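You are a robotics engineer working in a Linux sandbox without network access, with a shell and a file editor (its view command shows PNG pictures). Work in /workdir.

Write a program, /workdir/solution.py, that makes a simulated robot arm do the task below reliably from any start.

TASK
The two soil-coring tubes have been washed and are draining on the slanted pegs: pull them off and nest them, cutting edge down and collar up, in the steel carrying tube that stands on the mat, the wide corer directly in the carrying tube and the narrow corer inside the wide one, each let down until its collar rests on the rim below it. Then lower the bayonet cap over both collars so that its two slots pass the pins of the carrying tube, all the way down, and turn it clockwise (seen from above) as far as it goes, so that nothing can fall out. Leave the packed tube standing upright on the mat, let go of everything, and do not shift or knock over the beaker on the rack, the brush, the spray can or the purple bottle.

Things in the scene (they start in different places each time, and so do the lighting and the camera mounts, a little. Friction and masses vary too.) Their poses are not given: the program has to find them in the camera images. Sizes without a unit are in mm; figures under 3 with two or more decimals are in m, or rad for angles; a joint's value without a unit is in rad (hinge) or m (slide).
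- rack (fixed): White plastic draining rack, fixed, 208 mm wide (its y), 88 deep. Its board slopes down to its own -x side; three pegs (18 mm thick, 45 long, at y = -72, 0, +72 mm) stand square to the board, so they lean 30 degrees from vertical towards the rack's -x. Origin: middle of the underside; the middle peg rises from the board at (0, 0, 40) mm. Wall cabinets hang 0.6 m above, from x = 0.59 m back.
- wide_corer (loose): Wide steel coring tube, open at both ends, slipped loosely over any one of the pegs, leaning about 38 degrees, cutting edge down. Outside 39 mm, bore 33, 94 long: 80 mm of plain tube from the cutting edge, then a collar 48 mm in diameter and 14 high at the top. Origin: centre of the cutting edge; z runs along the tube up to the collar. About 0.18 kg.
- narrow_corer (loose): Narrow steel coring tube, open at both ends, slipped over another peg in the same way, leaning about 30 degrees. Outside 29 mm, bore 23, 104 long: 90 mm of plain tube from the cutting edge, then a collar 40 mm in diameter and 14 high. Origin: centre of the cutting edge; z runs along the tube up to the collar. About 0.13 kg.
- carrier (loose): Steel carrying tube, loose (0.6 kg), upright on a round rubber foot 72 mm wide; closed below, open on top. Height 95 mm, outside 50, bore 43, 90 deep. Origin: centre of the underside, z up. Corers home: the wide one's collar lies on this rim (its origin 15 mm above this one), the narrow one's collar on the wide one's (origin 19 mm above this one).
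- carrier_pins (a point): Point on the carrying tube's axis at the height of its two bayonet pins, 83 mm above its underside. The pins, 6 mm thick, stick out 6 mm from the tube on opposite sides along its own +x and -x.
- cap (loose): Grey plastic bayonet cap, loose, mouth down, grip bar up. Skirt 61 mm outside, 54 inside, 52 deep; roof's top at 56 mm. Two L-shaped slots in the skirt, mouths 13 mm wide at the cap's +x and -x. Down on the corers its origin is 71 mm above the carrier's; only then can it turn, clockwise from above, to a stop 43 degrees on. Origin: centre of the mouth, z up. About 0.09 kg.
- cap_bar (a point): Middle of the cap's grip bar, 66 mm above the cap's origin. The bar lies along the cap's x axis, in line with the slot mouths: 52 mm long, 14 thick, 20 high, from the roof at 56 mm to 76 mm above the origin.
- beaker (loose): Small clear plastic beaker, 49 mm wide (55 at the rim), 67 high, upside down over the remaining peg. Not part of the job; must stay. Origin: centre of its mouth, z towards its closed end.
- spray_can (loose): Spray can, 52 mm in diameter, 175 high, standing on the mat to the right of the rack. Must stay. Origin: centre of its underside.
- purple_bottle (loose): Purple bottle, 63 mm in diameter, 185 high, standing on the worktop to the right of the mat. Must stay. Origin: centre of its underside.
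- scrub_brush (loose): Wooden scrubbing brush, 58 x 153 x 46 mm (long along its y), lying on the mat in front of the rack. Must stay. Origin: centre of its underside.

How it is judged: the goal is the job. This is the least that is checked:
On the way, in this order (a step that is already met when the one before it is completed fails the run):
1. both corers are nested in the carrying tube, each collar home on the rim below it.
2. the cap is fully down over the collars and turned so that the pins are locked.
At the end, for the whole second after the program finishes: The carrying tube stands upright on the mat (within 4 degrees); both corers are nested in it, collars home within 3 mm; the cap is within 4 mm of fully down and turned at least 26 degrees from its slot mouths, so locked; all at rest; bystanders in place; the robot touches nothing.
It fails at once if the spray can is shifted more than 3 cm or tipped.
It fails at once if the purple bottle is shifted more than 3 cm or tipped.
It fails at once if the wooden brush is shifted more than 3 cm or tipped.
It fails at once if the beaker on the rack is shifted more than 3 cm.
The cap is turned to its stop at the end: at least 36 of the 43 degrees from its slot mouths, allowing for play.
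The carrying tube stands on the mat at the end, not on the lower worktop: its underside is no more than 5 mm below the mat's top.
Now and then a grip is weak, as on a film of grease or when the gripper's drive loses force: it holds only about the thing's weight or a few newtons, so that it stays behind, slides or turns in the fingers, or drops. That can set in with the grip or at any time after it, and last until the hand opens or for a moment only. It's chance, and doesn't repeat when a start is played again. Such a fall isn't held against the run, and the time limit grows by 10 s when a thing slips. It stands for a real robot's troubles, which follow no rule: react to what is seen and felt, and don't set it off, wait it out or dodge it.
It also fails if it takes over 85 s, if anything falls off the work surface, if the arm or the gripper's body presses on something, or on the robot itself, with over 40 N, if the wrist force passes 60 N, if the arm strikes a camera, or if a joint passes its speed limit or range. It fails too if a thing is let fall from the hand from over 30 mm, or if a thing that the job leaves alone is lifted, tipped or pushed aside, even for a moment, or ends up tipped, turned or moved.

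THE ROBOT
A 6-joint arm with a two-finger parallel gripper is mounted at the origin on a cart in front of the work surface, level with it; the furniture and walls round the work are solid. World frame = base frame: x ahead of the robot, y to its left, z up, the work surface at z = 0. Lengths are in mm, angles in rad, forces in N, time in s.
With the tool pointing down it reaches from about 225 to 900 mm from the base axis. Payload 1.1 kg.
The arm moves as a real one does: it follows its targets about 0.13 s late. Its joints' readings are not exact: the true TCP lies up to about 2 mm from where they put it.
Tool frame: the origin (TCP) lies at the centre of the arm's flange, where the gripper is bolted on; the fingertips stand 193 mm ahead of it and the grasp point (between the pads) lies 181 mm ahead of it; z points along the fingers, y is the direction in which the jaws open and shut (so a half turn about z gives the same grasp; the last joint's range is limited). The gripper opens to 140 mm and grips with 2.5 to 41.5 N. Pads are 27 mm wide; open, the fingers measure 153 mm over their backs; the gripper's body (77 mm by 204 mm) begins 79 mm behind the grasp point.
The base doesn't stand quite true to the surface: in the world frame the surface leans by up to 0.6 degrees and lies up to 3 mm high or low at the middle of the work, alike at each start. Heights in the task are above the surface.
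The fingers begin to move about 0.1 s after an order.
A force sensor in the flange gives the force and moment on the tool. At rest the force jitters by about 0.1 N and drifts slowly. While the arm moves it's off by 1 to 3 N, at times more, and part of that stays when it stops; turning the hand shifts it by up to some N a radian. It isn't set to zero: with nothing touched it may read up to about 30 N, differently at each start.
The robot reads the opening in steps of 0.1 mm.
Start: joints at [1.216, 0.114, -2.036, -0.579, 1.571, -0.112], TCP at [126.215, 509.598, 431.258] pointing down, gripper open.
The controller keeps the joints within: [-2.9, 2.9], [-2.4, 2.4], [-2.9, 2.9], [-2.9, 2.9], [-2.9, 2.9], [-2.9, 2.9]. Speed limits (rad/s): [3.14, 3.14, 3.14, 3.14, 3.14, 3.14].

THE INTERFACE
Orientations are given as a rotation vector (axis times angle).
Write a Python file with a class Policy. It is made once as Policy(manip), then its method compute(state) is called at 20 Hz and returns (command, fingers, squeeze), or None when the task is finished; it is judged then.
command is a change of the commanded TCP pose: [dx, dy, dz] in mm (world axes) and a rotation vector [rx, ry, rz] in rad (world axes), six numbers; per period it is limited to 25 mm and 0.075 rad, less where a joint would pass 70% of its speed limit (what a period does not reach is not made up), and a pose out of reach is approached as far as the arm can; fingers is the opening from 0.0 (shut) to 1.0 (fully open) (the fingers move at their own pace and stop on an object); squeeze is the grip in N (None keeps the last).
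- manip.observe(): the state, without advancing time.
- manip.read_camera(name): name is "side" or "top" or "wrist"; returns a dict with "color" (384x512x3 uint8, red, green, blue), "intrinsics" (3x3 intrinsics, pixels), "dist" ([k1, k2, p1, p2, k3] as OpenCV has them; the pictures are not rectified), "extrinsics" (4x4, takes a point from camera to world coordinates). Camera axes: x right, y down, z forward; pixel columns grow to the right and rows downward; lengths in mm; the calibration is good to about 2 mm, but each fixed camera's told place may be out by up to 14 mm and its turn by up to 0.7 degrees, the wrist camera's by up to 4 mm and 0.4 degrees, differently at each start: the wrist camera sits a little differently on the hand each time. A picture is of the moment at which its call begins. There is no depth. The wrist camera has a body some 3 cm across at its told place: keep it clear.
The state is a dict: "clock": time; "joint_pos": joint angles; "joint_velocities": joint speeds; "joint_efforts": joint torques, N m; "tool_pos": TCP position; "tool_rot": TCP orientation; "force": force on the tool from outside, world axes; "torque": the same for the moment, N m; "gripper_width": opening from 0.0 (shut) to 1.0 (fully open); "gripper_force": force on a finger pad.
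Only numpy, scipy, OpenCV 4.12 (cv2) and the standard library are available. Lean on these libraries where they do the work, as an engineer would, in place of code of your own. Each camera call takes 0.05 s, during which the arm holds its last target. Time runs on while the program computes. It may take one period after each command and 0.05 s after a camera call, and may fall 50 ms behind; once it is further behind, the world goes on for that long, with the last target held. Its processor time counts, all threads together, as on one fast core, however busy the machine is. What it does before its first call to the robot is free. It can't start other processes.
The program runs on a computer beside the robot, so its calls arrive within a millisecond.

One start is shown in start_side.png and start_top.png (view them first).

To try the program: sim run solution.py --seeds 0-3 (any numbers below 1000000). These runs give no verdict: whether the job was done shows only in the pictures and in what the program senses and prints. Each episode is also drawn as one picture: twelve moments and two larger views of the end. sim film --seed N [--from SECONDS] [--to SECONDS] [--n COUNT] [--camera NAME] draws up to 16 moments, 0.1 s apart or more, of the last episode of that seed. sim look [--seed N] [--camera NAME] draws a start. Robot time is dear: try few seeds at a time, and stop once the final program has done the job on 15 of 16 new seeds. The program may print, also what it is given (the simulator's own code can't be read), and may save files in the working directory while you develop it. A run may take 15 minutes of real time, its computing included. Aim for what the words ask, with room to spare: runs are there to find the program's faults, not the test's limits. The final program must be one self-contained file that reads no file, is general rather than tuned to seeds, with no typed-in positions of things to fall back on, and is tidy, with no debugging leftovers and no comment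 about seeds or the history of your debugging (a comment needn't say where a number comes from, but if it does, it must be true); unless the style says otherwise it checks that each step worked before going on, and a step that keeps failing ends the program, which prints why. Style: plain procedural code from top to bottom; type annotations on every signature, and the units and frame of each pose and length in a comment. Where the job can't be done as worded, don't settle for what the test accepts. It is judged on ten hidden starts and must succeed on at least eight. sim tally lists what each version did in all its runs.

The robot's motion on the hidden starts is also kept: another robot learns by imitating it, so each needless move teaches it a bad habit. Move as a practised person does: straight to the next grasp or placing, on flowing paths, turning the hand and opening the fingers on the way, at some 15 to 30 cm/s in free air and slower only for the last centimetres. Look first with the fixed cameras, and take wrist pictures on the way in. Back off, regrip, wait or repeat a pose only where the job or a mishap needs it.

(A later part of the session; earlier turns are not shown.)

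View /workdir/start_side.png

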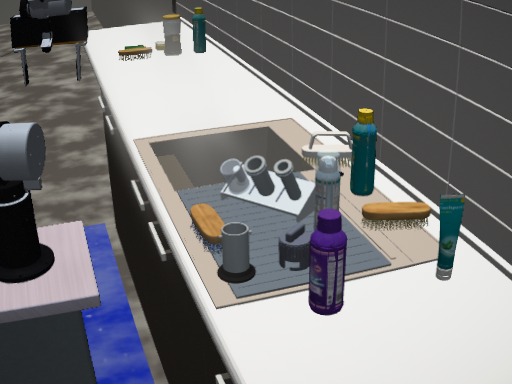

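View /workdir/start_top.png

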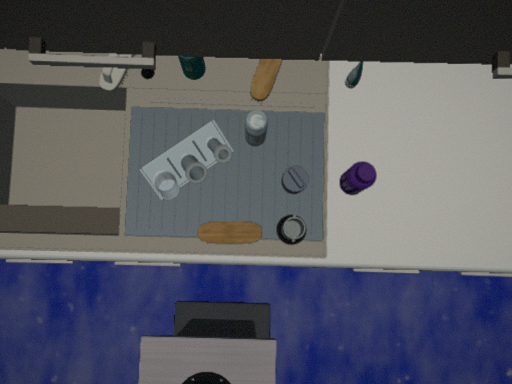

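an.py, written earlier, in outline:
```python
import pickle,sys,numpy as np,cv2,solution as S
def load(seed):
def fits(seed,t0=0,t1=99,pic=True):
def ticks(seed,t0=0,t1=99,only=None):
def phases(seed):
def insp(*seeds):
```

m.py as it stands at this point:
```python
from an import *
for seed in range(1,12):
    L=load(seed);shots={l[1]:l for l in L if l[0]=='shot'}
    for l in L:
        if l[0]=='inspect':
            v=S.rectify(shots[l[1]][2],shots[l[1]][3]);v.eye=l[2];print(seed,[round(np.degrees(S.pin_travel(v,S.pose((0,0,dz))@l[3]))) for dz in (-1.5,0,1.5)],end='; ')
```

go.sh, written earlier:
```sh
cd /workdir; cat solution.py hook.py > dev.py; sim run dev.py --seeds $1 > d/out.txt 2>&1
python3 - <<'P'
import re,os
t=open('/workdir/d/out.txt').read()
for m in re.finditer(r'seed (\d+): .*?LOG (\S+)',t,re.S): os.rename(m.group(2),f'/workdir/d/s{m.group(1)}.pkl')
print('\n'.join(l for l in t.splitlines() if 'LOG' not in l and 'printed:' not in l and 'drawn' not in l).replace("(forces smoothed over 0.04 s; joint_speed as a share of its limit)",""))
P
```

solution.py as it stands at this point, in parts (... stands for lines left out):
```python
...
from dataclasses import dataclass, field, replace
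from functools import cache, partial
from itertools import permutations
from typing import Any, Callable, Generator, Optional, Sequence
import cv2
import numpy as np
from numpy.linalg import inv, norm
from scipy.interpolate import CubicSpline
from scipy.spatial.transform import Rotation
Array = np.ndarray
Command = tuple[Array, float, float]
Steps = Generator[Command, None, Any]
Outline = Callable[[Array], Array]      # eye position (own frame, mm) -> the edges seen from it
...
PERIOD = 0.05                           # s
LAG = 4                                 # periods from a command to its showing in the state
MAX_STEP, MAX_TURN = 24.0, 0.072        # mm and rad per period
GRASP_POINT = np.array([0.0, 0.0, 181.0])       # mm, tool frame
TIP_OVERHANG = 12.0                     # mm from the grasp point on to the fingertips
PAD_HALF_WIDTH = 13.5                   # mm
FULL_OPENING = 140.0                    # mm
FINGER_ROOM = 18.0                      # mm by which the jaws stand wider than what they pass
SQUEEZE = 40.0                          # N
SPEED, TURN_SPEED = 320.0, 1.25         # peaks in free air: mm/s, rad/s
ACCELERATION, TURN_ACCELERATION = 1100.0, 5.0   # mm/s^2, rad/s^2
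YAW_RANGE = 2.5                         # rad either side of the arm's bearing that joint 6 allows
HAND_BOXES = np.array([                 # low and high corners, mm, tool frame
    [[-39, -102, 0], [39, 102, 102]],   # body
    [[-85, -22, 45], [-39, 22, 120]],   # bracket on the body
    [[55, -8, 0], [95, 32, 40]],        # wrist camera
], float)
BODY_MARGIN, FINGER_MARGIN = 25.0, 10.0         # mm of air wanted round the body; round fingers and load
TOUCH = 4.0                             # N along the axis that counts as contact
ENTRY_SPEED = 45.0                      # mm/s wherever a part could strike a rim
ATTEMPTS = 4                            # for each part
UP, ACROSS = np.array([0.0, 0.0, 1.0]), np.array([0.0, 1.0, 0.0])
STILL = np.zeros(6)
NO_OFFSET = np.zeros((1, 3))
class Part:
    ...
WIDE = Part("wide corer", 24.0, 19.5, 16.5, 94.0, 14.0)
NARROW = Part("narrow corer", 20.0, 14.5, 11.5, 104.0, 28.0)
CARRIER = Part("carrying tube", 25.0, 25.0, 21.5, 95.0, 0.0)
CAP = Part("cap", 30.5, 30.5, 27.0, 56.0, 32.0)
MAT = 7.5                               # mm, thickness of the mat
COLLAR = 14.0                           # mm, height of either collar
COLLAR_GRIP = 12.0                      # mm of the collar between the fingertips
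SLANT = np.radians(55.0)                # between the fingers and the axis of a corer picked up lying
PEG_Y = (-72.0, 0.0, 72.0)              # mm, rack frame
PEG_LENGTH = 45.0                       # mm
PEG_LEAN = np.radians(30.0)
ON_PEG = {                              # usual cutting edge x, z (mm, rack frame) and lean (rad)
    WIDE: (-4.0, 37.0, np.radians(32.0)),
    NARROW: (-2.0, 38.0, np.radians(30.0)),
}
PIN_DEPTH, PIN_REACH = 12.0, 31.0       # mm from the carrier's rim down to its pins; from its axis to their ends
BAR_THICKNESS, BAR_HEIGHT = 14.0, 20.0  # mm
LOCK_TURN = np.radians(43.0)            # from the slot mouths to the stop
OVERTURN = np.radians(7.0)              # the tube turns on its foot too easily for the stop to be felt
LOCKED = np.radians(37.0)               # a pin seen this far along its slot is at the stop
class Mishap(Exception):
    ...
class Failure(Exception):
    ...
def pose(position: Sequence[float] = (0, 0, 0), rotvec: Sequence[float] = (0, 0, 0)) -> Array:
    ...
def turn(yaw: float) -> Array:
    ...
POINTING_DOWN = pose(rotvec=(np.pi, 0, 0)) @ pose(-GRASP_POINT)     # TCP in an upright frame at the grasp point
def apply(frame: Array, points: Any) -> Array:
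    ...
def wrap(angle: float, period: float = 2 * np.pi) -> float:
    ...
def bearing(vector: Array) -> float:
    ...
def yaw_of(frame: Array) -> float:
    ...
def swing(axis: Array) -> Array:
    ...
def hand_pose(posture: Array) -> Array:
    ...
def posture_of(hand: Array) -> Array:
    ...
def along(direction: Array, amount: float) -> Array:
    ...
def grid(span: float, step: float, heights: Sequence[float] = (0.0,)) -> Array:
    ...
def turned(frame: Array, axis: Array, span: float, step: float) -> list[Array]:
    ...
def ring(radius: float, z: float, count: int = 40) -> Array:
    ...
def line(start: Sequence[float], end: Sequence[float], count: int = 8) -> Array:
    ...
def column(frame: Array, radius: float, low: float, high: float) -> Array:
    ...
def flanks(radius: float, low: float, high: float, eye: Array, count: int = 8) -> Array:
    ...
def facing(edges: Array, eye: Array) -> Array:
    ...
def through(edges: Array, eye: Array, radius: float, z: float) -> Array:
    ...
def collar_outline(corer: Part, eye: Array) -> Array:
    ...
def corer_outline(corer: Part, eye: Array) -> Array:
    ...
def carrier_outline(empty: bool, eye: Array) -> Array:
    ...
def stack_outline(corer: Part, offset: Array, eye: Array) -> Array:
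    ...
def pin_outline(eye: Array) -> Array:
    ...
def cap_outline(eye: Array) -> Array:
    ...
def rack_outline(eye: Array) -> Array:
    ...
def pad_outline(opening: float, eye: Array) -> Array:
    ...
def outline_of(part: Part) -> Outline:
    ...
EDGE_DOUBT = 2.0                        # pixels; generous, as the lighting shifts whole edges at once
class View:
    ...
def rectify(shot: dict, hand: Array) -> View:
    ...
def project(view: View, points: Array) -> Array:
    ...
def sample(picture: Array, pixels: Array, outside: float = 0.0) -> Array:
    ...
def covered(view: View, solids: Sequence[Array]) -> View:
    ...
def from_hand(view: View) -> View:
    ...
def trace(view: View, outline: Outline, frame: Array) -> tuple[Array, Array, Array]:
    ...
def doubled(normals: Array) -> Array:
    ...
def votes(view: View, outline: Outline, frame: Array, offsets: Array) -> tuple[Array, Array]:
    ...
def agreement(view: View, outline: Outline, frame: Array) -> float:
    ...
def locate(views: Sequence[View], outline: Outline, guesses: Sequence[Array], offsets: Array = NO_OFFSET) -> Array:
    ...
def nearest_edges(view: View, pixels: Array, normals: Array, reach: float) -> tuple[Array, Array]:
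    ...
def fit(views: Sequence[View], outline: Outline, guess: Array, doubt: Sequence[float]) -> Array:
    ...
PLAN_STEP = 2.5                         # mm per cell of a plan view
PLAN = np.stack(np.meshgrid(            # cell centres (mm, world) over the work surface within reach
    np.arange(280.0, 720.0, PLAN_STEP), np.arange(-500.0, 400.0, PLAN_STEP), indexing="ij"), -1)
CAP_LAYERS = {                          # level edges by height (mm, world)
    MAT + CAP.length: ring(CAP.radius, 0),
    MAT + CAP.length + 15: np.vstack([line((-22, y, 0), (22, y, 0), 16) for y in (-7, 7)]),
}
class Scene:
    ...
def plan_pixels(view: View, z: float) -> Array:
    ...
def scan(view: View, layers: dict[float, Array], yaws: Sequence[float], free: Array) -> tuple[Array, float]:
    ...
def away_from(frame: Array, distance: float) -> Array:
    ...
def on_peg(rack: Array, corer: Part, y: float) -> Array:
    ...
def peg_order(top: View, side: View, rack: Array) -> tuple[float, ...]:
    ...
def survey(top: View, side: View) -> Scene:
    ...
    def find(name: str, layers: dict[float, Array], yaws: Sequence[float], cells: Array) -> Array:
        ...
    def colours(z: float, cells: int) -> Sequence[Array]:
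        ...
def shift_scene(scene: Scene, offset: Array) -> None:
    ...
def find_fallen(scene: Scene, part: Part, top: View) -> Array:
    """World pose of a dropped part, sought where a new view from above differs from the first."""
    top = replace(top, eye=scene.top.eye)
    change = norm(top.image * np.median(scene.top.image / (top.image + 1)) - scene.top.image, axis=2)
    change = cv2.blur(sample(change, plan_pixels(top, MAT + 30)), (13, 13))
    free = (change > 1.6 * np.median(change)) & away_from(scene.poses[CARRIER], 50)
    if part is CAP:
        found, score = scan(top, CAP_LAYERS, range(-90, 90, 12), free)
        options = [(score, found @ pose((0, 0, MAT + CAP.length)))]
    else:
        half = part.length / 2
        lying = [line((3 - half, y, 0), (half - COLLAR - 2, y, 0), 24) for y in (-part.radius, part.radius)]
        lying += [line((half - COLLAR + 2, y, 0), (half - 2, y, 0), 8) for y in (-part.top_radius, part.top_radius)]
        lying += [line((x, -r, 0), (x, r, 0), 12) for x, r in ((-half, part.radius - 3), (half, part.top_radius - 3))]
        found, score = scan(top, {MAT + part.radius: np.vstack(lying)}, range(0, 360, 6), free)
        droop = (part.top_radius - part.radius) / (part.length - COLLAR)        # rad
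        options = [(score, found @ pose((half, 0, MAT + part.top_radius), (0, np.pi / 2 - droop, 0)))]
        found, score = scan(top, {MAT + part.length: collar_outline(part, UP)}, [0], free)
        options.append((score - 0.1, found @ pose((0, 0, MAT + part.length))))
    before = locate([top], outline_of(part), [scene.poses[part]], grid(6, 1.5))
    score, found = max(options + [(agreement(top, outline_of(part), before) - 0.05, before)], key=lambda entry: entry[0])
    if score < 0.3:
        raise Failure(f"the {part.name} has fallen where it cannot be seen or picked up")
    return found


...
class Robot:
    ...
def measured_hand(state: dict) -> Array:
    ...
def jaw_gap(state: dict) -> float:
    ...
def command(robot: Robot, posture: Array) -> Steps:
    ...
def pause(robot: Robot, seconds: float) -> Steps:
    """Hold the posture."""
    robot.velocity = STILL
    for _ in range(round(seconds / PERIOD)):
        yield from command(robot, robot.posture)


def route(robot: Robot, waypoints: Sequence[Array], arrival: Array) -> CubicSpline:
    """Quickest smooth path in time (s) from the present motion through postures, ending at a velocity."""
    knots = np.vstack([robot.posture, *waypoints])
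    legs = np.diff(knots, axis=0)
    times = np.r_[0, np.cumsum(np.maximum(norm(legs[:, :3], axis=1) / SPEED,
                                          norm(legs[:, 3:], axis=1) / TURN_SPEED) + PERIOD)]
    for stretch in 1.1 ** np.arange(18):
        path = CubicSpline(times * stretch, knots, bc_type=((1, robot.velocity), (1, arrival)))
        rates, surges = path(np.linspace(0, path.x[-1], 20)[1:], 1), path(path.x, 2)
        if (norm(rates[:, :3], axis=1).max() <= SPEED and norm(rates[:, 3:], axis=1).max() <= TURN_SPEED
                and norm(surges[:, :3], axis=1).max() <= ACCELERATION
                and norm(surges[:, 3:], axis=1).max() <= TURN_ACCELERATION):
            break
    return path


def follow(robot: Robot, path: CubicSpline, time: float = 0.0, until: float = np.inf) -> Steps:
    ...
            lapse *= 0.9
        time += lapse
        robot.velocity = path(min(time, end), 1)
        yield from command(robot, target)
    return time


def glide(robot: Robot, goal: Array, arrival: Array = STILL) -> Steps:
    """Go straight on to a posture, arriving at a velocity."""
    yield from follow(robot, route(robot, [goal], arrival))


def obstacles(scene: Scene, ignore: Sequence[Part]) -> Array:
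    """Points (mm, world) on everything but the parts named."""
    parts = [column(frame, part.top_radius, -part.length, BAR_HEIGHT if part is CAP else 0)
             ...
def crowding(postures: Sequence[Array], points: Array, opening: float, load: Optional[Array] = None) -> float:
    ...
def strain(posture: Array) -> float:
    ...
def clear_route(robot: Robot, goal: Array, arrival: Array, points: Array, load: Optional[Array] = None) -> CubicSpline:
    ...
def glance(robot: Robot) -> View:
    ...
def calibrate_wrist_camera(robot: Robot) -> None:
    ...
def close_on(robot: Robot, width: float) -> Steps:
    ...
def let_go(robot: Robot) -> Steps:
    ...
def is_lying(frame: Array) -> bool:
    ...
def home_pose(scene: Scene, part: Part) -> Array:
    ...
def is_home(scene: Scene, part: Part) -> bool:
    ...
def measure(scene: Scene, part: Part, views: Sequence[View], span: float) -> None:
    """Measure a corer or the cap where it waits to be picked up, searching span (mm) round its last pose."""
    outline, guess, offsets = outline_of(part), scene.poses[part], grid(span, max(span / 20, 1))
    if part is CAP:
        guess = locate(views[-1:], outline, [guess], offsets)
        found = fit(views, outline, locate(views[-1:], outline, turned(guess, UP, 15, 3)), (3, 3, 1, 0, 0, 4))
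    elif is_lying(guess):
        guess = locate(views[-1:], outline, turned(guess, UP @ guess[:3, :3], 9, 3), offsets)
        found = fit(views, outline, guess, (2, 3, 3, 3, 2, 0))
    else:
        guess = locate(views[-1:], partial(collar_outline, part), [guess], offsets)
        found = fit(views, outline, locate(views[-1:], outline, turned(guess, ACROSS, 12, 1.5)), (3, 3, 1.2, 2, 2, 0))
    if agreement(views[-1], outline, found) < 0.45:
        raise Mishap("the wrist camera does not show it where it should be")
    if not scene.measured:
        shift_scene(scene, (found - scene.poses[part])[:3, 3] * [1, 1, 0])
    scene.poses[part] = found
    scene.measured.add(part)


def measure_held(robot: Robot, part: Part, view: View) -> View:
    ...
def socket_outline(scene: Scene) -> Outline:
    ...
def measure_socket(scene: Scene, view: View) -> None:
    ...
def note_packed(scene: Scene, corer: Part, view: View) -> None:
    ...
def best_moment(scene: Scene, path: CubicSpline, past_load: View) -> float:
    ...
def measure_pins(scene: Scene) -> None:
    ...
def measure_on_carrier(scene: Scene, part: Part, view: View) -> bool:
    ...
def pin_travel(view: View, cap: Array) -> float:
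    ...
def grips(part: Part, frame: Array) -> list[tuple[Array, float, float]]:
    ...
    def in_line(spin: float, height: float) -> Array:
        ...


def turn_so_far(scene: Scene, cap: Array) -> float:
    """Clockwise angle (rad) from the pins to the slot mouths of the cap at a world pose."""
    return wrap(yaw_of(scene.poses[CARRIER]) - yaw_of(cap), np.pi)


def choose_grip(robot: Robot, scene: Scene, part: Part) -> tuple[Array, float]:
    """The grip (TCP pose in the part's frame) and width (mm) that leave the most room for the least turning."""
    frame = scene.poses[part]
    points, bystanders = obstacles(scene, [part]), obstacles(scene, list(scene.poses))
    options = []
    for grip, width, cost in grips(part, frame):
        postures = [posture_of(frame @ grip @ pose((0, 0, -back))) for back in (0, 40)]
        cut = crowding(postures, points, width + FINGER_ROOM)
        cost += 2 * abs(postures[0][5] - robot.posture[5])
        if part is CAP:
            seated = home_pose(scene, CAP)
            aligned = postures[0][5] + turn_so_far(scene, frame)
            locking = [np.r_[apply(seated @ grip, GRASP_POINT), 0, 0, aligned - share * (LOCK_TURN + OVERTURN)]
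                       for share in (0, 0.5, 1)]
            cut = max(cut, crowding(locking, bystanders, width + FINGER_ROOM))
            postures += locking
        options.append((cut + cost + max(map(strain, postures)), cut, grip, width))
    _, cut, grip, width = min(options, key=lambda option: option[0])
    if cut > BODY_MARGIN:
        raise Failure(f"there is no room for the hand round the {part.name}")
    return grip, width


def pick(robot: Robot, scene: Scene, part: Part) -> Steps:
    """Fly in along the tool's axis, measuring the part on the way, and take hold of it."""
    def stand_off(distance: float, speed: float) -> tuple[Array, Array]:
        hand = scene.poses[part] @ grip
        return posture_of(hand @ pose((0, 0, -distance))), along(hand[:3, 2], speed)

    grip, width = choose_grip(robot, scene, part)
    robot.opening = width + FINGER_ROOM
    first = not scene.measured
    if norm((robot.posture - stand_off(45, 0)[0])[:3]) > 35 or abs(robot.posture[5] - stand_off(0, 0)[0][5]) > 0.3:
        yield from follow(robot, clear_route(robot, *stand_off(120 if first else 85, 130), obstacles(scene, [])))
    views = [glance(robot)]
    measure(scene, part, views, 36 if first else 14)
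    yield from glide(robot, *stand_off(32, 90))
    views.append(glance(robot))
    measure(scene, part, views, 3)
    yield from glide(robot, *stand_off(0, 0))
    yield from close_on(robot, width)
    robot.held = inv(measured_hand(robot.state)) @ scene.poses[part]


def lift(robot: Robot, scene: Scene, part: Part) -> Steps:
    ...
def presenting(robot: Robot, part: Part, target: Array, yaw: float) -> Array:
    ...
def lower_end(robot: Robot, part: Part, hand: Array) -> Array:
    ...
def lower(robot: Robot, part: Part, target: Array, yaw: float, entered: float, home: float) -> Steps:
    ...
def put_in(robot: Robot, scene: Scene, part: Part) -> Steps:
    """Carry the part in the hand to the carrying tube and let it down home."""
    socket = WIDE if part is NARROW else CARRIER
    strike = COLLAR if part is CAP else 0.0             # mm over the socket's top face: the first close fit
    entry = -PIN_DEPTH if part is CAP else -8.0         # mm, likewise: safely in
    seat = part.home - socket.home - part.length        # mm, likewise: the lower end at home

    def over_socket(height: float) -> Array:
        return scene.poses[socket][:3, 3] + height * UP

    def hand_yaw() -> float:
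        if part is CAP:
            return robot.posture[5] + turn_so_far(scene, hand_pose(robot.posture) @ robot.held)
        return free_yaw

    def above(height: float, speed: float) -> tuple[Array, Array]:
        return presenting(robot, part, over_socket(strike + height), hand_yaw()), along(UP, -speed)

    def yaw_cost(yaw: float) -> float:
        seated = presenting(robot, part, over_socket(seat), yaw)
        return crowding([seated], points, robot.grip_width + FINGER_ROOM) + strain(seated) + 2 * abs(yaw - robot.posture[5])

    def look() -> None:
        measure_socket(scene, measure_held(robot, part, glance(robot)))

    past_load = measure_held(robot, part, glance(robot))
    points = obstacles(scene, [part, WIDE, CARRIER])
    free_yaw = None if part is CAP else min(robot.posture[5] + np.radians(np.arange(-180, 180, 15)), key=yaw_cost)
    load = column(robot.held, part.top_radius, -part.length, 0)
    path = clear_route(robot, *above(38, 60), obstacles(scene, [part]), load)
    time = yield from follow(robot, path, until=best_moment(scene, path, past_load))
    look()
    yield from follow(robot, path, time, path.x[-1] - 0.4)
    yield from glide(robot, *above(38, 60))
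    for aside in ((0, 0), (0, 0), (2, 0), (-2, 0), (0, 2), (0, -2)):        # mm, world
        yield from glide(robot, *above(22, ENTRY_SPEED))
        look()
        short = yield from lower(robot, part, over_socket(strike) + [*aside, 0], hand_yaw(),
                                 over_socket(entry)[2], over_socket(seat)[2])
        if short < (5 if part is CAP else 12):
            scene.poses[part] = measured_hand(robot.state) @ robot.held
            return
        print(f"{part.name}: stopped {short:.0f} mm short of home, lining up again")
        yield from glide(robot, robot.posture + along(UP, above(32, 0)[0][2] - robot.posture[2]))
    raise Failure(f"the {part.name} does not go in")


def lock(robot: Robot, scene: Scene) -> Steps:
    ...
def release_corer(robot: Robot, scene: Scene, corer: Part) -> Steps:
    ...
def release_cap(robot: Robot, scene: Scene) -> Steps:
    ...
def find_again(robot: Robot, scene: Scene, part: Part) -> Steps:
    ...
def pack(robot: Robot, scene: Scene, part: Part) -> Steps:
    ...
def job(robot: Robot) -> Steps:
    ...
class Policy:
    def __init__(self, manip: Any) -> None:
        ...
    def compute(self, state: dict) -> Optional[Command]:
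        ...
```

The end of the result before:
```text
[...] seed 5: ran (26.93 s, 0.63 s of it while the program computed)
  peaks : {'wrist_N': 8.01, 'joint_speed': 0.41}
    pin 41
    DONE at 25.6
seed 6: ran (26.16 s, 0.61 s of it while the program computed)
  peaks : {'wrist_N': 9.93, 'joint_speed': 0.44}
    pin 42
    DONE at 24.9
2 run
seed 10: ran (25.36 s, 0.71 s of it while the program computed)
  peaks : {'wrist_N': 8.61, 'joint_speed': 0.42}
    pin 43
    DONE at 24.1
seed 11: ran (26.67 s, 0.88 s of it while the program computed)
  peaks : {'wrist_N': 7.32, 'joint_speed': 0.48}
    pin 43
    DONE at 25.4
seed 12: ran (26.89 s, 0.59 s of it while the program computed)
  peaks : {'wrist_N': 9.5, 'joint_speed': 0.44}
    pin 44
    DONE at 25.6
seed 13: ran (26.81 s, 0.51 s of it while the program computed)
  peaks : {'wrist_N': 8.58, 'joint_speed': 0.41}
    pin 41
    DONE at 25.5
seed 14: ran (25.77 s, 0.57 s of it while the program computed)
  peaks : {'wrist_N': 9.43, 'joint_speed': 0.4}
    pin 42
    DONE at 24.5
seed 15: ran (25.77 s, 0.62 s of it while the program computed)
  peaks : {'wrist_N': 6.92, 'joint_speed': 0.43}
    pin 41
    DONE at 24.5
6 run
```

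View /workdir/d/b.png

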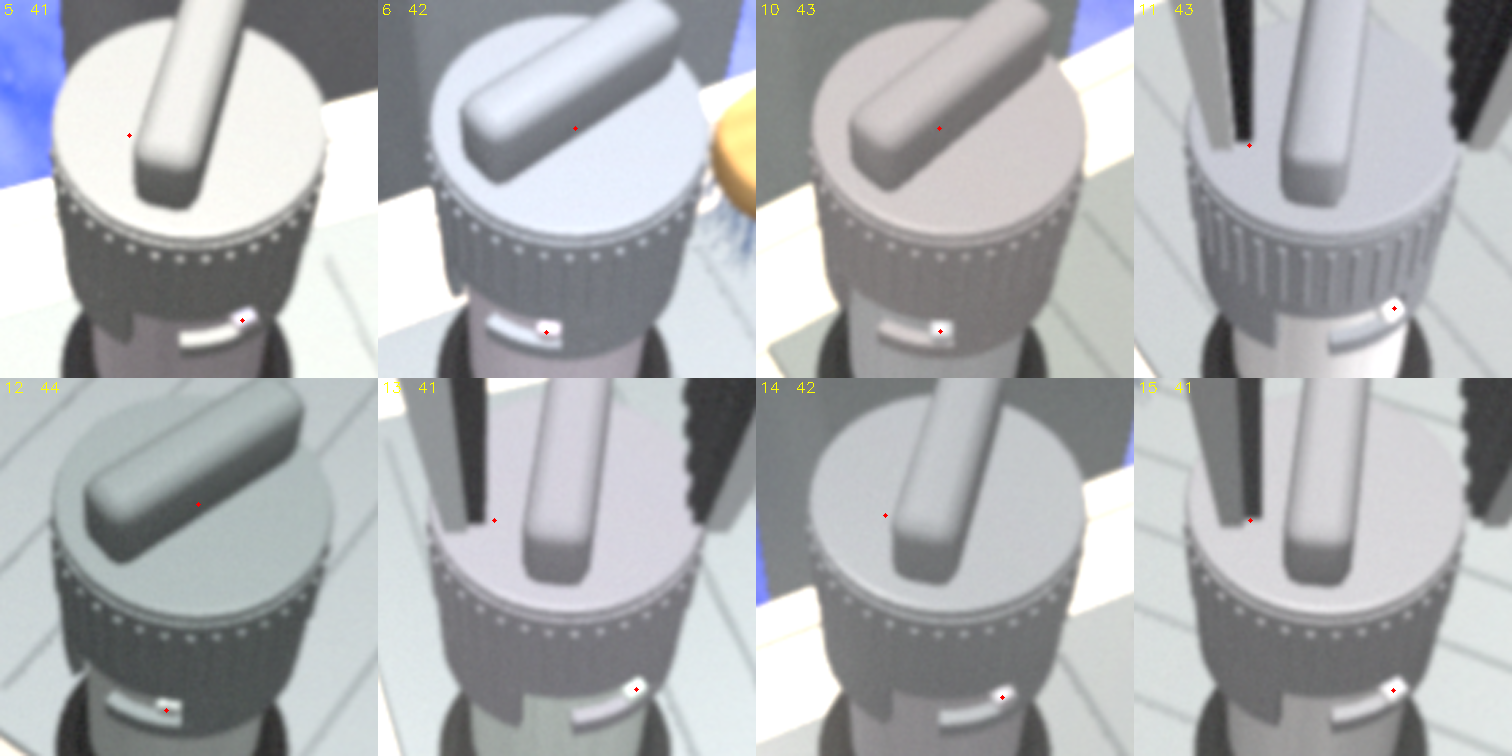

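```bash
cd /workdir; cat > q.py <<'E'
from an import *
seeds=[int(a) for a in sys.argv[1:]]
im=np.full((260*min(len(seeds),4),1600,3),255,np.uint8)
for n,seed in enumerate(seeds):
    L=load(seed);T=[l for l in L if l[0]=='tick']
    t=np.array([l[1]['clock'] for l in T]);P=np.array([S.posture_of(S.measured_hand(l[1])) for l in T])
    oc=[l[4][:3,3] for l in L if l[0]=='fit' and l[1]=='measure_on_carrier'];ca=[l[4][:3,3] for l in L if l[0]=='fit' and l[1]=='note_packed']
    low=[]
    seg=[]
    for l in T+[[0,0,0,0,[]]]:
        if 'lower' in l[4]: seg.append(l[1])
        elif seg:
            M=np.array([s['torque'][:2] for s in seg]);low.append('%.1fs M%.0f'%(seg[-1]['clock']-seg[0]['clock'],100*np.linalg.norm(M[:-5]-M[3:8].mean(0),axis=1)[8:].max(initial=0)));seg=[]
    print(seed,[(l[1][:3],int(l[2]),int(l[3]),round(l[4],1)) for l in L if l[0]=='grip'],'offs',*[(a-b) for a,b in zip(oc,ca)],low,'maxcpu',max(int(l[5]*1000) for l in T[1:]), 'minscore',{w:round(min(l[6] for l in L if l[0]=='fit' and l[1]==w),2) for w in ('measure','measure_on_carrier','measure_pins') if any(l[0]=='fit' and l[1]==w for l in L)})
    if n<4:
        v=np.linalg.norm(np.diff(P[:,:3],axis=0),axis=1)/np.diff(t);y0=260*n+250
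        for y,c,tt in ((v*.55,(0,0,255),t[1:]),(P[:,2]*.7,(255,0,0),t),(np.degrees(P[:,5])*.7+130,(0,160,0),t),(np.array([S.jaw_gap(l[1]) for l in T]),(120,120,120),t)):
            cv2.polylines(im,[np.c_[tt*58,y0-y].astype(np.int32)],False,c,1,cv2.LINE_AA)
        for k in (0,100,200,300): cv2.line(im,(0,int(y0-k*.55)),(1600,int(y0-k*.55)),(220,220,220))
cv2.imwrite('d/a.png',im)
E
python3 q.py 10 11 12 13 14 15 5 6
```

View /workdir/d/a.png

```text
10 [('wid', 48, 7, 0.0), ('nar', 40, -7, 0.0), ('cap', 61, 26, 13.3)] offs [-0.9  0.  14. ] [-1.8 -0.4 28.3] ['1.7s M2', '1.9s M2', '1.8s M3'] maxcpu 87 minscore {'measure': 0.87, 'measure_on_carrier': 0.82, 'measure_pins': 0.91}
11 [('wid', 48, 35, 0.0), ('nar', 40, 5, 0.0), ('cap', 14, -6, 0.0)] offs [-0.7  0.1 14.1] [-1.2 -2.2 28.1] ['1.8s M10', '1.8s M6', '1.6s M10'] maxcpu 89 minscore {'measure': 0.67, 'measure_on_carrier': 0.67, 'measure_pins': 0.51}
12 [('wid', 48, 8, 0.0), ('nar', 40, 8, 0.0), ('cap', 61, -60, 8.5)] offs [-0.4 -0.3 13.7] [-0.7 -0.8 28. ] ['1.9s M3', '1.9s M3', '1.6s M3'] maxcpu 73 minscore {'measure': 0.83, 'measure_on_carrier': 0.77, 'measure_pins': 0.62}
13 [('wid', 48, -4, 0.0), ('nar', 40, -4, 0.0), ('cap', 14, 42, 0.0)] offs [-0.3 -1.5 13.7] [-0.2 -3.  27.7] ['1.8s M4', '1.9s M8', '1.6s M2'] maxcpu 71 minscore {'measure': 0.81, 'measure_on_carrier': 0.74, 'measure_pins': 0.9}
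14 [('wid', 48, 9, 0.0), ('nar', 40, -50, 4.5), ('cap', 61, 44, 1.6)] offs [-0.3 -0.4 14.1] [-0.7 -1.2 28.3] ['1.9s M3', '1.9s M4', '1.6s M2'] maxcpu 76 minscore {'measure': 0.86, 'measure_on_carrier': 0.82, 'measure_pins': 0.87}
15 [('wid', 48, 20, 0.1), ('nar', 40, 5, 0.0), ('cap', 14, 29, 0.0)] offs [-1.  -0.5 14.4] [-2.  -1.1 28.1] ['1.8s M2', '1.9s M2', '1.6s M3'] maxcpu 74 minscore {'measure': 0.8, 'measure_on_carrier': 0.79, 'measure_pins': 0.94}
5 [('wid', 48, 25, 0.1), ('nar', 40, 10, 0.0), ('cap', 61, 45, 10.4)] offs [-0.3 -1.1 13.8] [-0.2 -2.3 27.8] ['1.8s M4', '2.0s M9', '1.7s M2'] maxcpu 94 minscore {'measure': 0.84, 'measure_on_carrier': 0.75, 'measure_pins': 0.89}
6 [('wid', 48, 28, 0.1), ('nar', 40, -1, 0.0), ('cap', 61, 44, 1.3)] offs [-0.4 -0.3 13.9] [-0.8 -0.8 28. ] ['1.8s M2', '1.9s M4', '1.6s M3'] maxcpu 86 minscore {'measure': 0.82, 'measure_on_carrier': 0.8, 'measure_pins': 0.94}
```

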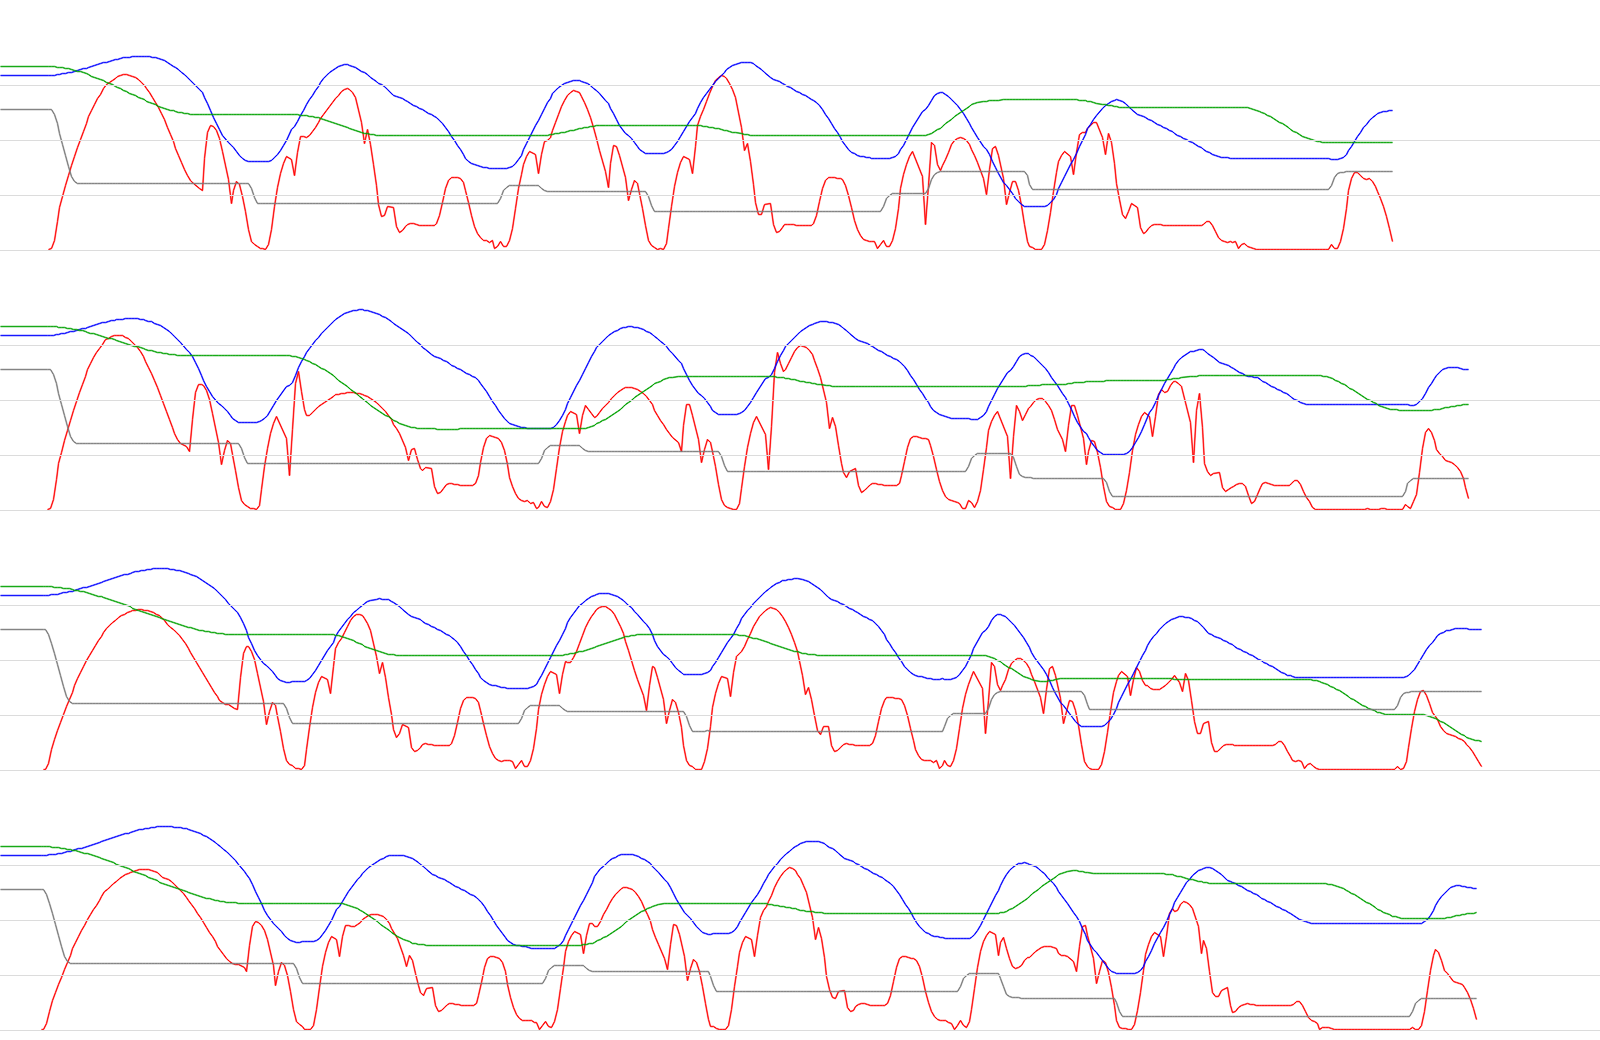

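```bash
cd /workdir; python3 - <<'E'
s=open('solution.py').read()
def rep(a,b):
    global s
    assert s.count(a)>=1,a
    s=s.replace(a,b)
def between(a,b,new):
    global s
    i=s.index(a);j=s.index(b,i);s=s[:i]+new+s[j:]
rep("YAW_RANGE = 2.5 ","YAW_RANGE = 2.65")
rep('''def route(robot: Robot, waypoints: Sequence[Array], arrival: Array) -> CubicSpline:
    """Quickest smooth path in time (s) from the present motion through postures, ending at a velocity."""''','''def route(robot: Robot, waypoints: Sequence[Array], arrival: Array, speed: float = SPEED) -> CubicSpline:
    """Quickest smooth path in time (s) from the present motion through postures, ending at a velocity.

    speed (mm/s) is the most that it speeds up to.
    """
    speed = max(speed, 1.05 * norm(robot.velocity[:3]))''')
rep("axis=1) / SPEED,","axis=1) / speed,");rep(".max() <= SPEED and",".max() <= speed and")
rep('''def glide(robot: Robot, goal: Array, arrival: Array = STILL) -> Steps:
    """Go straight on to a posture, arriving at a velocity."""
    yield from follow(robot, route(robot, [goal], arrival))''','''def glide(robot: Robot, goal: Array, arrival: Array = STILL, speed: float = SPEED) -> Steps:
    """Go straight on to a posture at up to a speed (mm/s), arriving at a velocity."""
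    yield from follow(robot, route(robot, [goal], arrival, speed))''')
rep("glide(robot, *stand_off(32, 90))","glide(robot, *stand_off(32, 90), speed=165)")
rep("glide(robot, *stand_off(0, 0))","glide(robot, *stand_off(0, 0), speed=100)")
rep("stand_off(120 if first else 85, 130)","stand_off(110 if first else 80, 140)")
rep("glide(robot, *above(22, ENTRY_SPEED))","glide(robot, *above(22, ENTRY_SPEED), speed=70)")
rep("def choose_grip",'''def aligning_yaw(scene: Scene, cap: Array, yaw: float) -> float:
    """Hand yaw (rad) that lines up the slots and leaves room to lock, given the cap's world pose at the present yaw."""
    aligned = yaw + turn_so_far(scene, cap)
    spare = aligned - LOCK_TURN - OVERTURN - bearing(scene.poses[CARRIER][:, 3]) + YAW_RANGE
    return aligned + np.pi * (spare < 0 and not is_home(scene, CAP))


def choose_grip''')
rep("""            aligned = postures[0][5] + turn_so_far(scene, frame)
""","""            aligned = aligning_yaw(scene, frame, postures[0][5])
            cost += 2 * abs(aligned - postures[0][5])
""")
rep("""        if part is CAP:
            return robot.posture[5] + turn_so_far(scene, hand_pose(robot.posture) @ robot.held)
        return free_yaw
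""","""        if part is CAP:
            return planned_yaw + turn_so_far(scene, turn(planned_yaw) @ POINTING_DOWN @ robot.held)
        return planned_yaw
""")
rep("""    free_yaw = None if part is CAP else min(robot.posture[5] + np.radians(np.arange(-180, 180, 15)), key=yaw_cost)
""","""    if part is CAP:
        planned_yaw = aligning_yaw(scene, hand_pose(robot.posture) @ robot.held, robot.posture[5])
    else:
        planned_yaw = min(robot.posture[5] + np.radians(np.arange(-180, 180, 15)), key=yaw_cost)
""")
rep("        options.append((cut + cost","        options.append((cut + cut ** 2 / 10 + cost")
open('solution.py','w').write(s)
E
cat >> hook.py <<'E'
_spec=None
for _p in sorted(_gl.glob('/workdir/d/inj_*')):
    try:
        _os.rename(_p,_p.replace('inj_','used_')); _spec=eval(open(_p.replace('inj_','used_')).read()); print('INJECT',_spec); break
    except OSError: pass
_P2=Policy; _cur=[None]; _pack=pack
def pack(r,sc,p):
    _cur[0]=p.name[0]; yield from _pack(r,sc,p)
class Policy(_P2):
    n=None
    def compute(s,st):
        r=super().compute(st)
        if r is None or not _spec: return r
        g=s.steps;names=[]
        while g is not None and getattr(g,'gi_frame',None) is not None: names.append(g.gi_code.co_name); g=g.gi_yieldfrom
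        for sp in _spec:
            if len(sp)==5 and _cur[0]==sp[0] and sp[1] in names: sp+=[0,jaw_gap(st)]
            if len(sp)==7:
                sp[5]+=1
                if sp[2]<sp[5]<=sp[2]+sp[3] and s.robot.grip_width: r=(r[0],(sp[6]+4)/140,r[2]) if sp[4]=='open' else (r[0],r[1],2.5)
        return r
E
cat > m.py <<'E'
from an import *
rng=np.random.default_rng(0);U=rng.uniform;out=[]
for k in range(150):
    b=S.pose((U(460,545),U(-335,-315),0));c=S.pose((U(600,640),U(-115,-75),7.5));cap=S.pose((U(520,550),U(-240,-165),63.5),(0,0,U(-.7,.7)))
    car=S.pose((U(405,425),U(-220,-170),102.5),(0,0,U(-.7,.7)))
    sc=S.Scene({S.CAP:cap,S.CARRIER:car,S.WIDE:car@S.pose((0,0,14)),S.NARROW:car@S.pose((0,0,28))},[S.column(b,31.5,0,150),S.column(b,21,150,185),S.column(c,26,0,175)],None)
    r=S.Robot(None,{},np.r_[415,-200,200,0,0,-.4],0)
    try:
        g,w=S.choose_grip(r,sc,S.CAP);P=[S.posture_of(cap@g@S.pose((0,0,-b))) for b in (0,40)]
        out.append((S.crowding(P,S.obstacles(sc,[S.CAP]),w+18),w,abs(S.aligning_yaw(sc,cap,P[0][5])-P[0][5])>1.6))
    except S.Failure: out.append((99,0,0))
out=np.array(out);print(np.percentile(out[:,0],[50,80,90,97,100]),(out[:,1]==14).mean(),out[:,2].mean())
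E
python3 m.py
echo "[['w','lift',0,9,'open'],['n','lower',24,6,'open'],['c','lift',0,9,'open']]" > d/inj_1
echo "[['w','put_in',14,5,'open']]" > d/inj_2
echo "[['w','lift',0,60,'soft'],['n','lift',0,22,'soft'],['c','lock',0,40,'soft']]" > d/inj_3
echo "[['c','lower',12,6,'open']]" > d/inj_4
bash go.sh 16-19
```

```text
[ 5.9  8.5 11.  14.4 16. ] 0.2733333333333333 0.08
seed 16: ran (33.38 s, 0.93 s of it while the program computed)
  peaks : {'wrist_N': 12.81, 'joint_speed': 0.54}
    INJECT [['w', 'lift', 0, 60, 'soft'], ['n', 'lift', 0, 22, 'soft'], ['c', 'lock', 0, 40, 'soft']]
    6.8 held wide corer moved 19.6 deg 3.8 mm [ -1.2  -0.2 185.3]
    8.1 held wide corer moved 6.1 deg 2.8 mm [  0.5   0.1 183.1]
    15.2 held narrow corer moved 38.3 deg 1.5 mm [  1.    0.2 181.8]
    16.5 held narrow corer moved 3.1 deg 1.1 mm [  2.1   0.  182. ]
    narrow corer: stopped 88 mm short of home, lining up again
    18.4 held narrow corer moved 2.9 deg 0.1 mm [  2.2   0.1 181.9]
    narrow corer: stopped 88 mm short of home, lining up again
    20.2 held narrow corer moved 15.5 deg 4.6 mm [  0.1  -0.3 186. ]
    narrow corer: its collar is not home
    pin 41
    DONE at 32.1
seed 17: ran (43.23 s, 0.82 s of it while the program computed)
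  peaks : {'wrist_N': 14.96, 'joint_speed': 0.42}
    INJECT [['c', 'lower', 12, 6, 'open']]
    cap: it slipped out of the fingers
    cap: it is not fully down
    cap: it slipped out of the fingers
    pin 37
    DONE at 41.9
seed 18: ran (33.77 s, 0.82 s of it while the program computed)
  peaks : {'wrist_N': 8.73, 'joint_speed': 0.44}
    INJECT [['w', 'lift', 0, 9, 'open'], ['n', 'lower', 24, 6, 'open'], ['c', 'lift', 0, 9, 'open']]
    5.9 held wide corer moved 0.9 deg 13.0 mm [  4.1   1.7 194. ]
    wide corer: it slipped out of the fingers
    23.9 held cap moved 12.0 deg 13.9 mm [  6.2   0.5 191.1]
    cap: it slipped out of the fingers
    pin 44
    DONE at 32.5
seed 19: ran (11.71 s, 0.96 s of it while the program computed)
  peaks : {'wrist_N': 4.23, 'joint_speed': 0.48}
    INJECT [['w', 'put_in', 14, 5, 'open']]
    wide corer: it slipped out of the fingers
    stopped: there is no room for the hand round the wide corer
4 run
```

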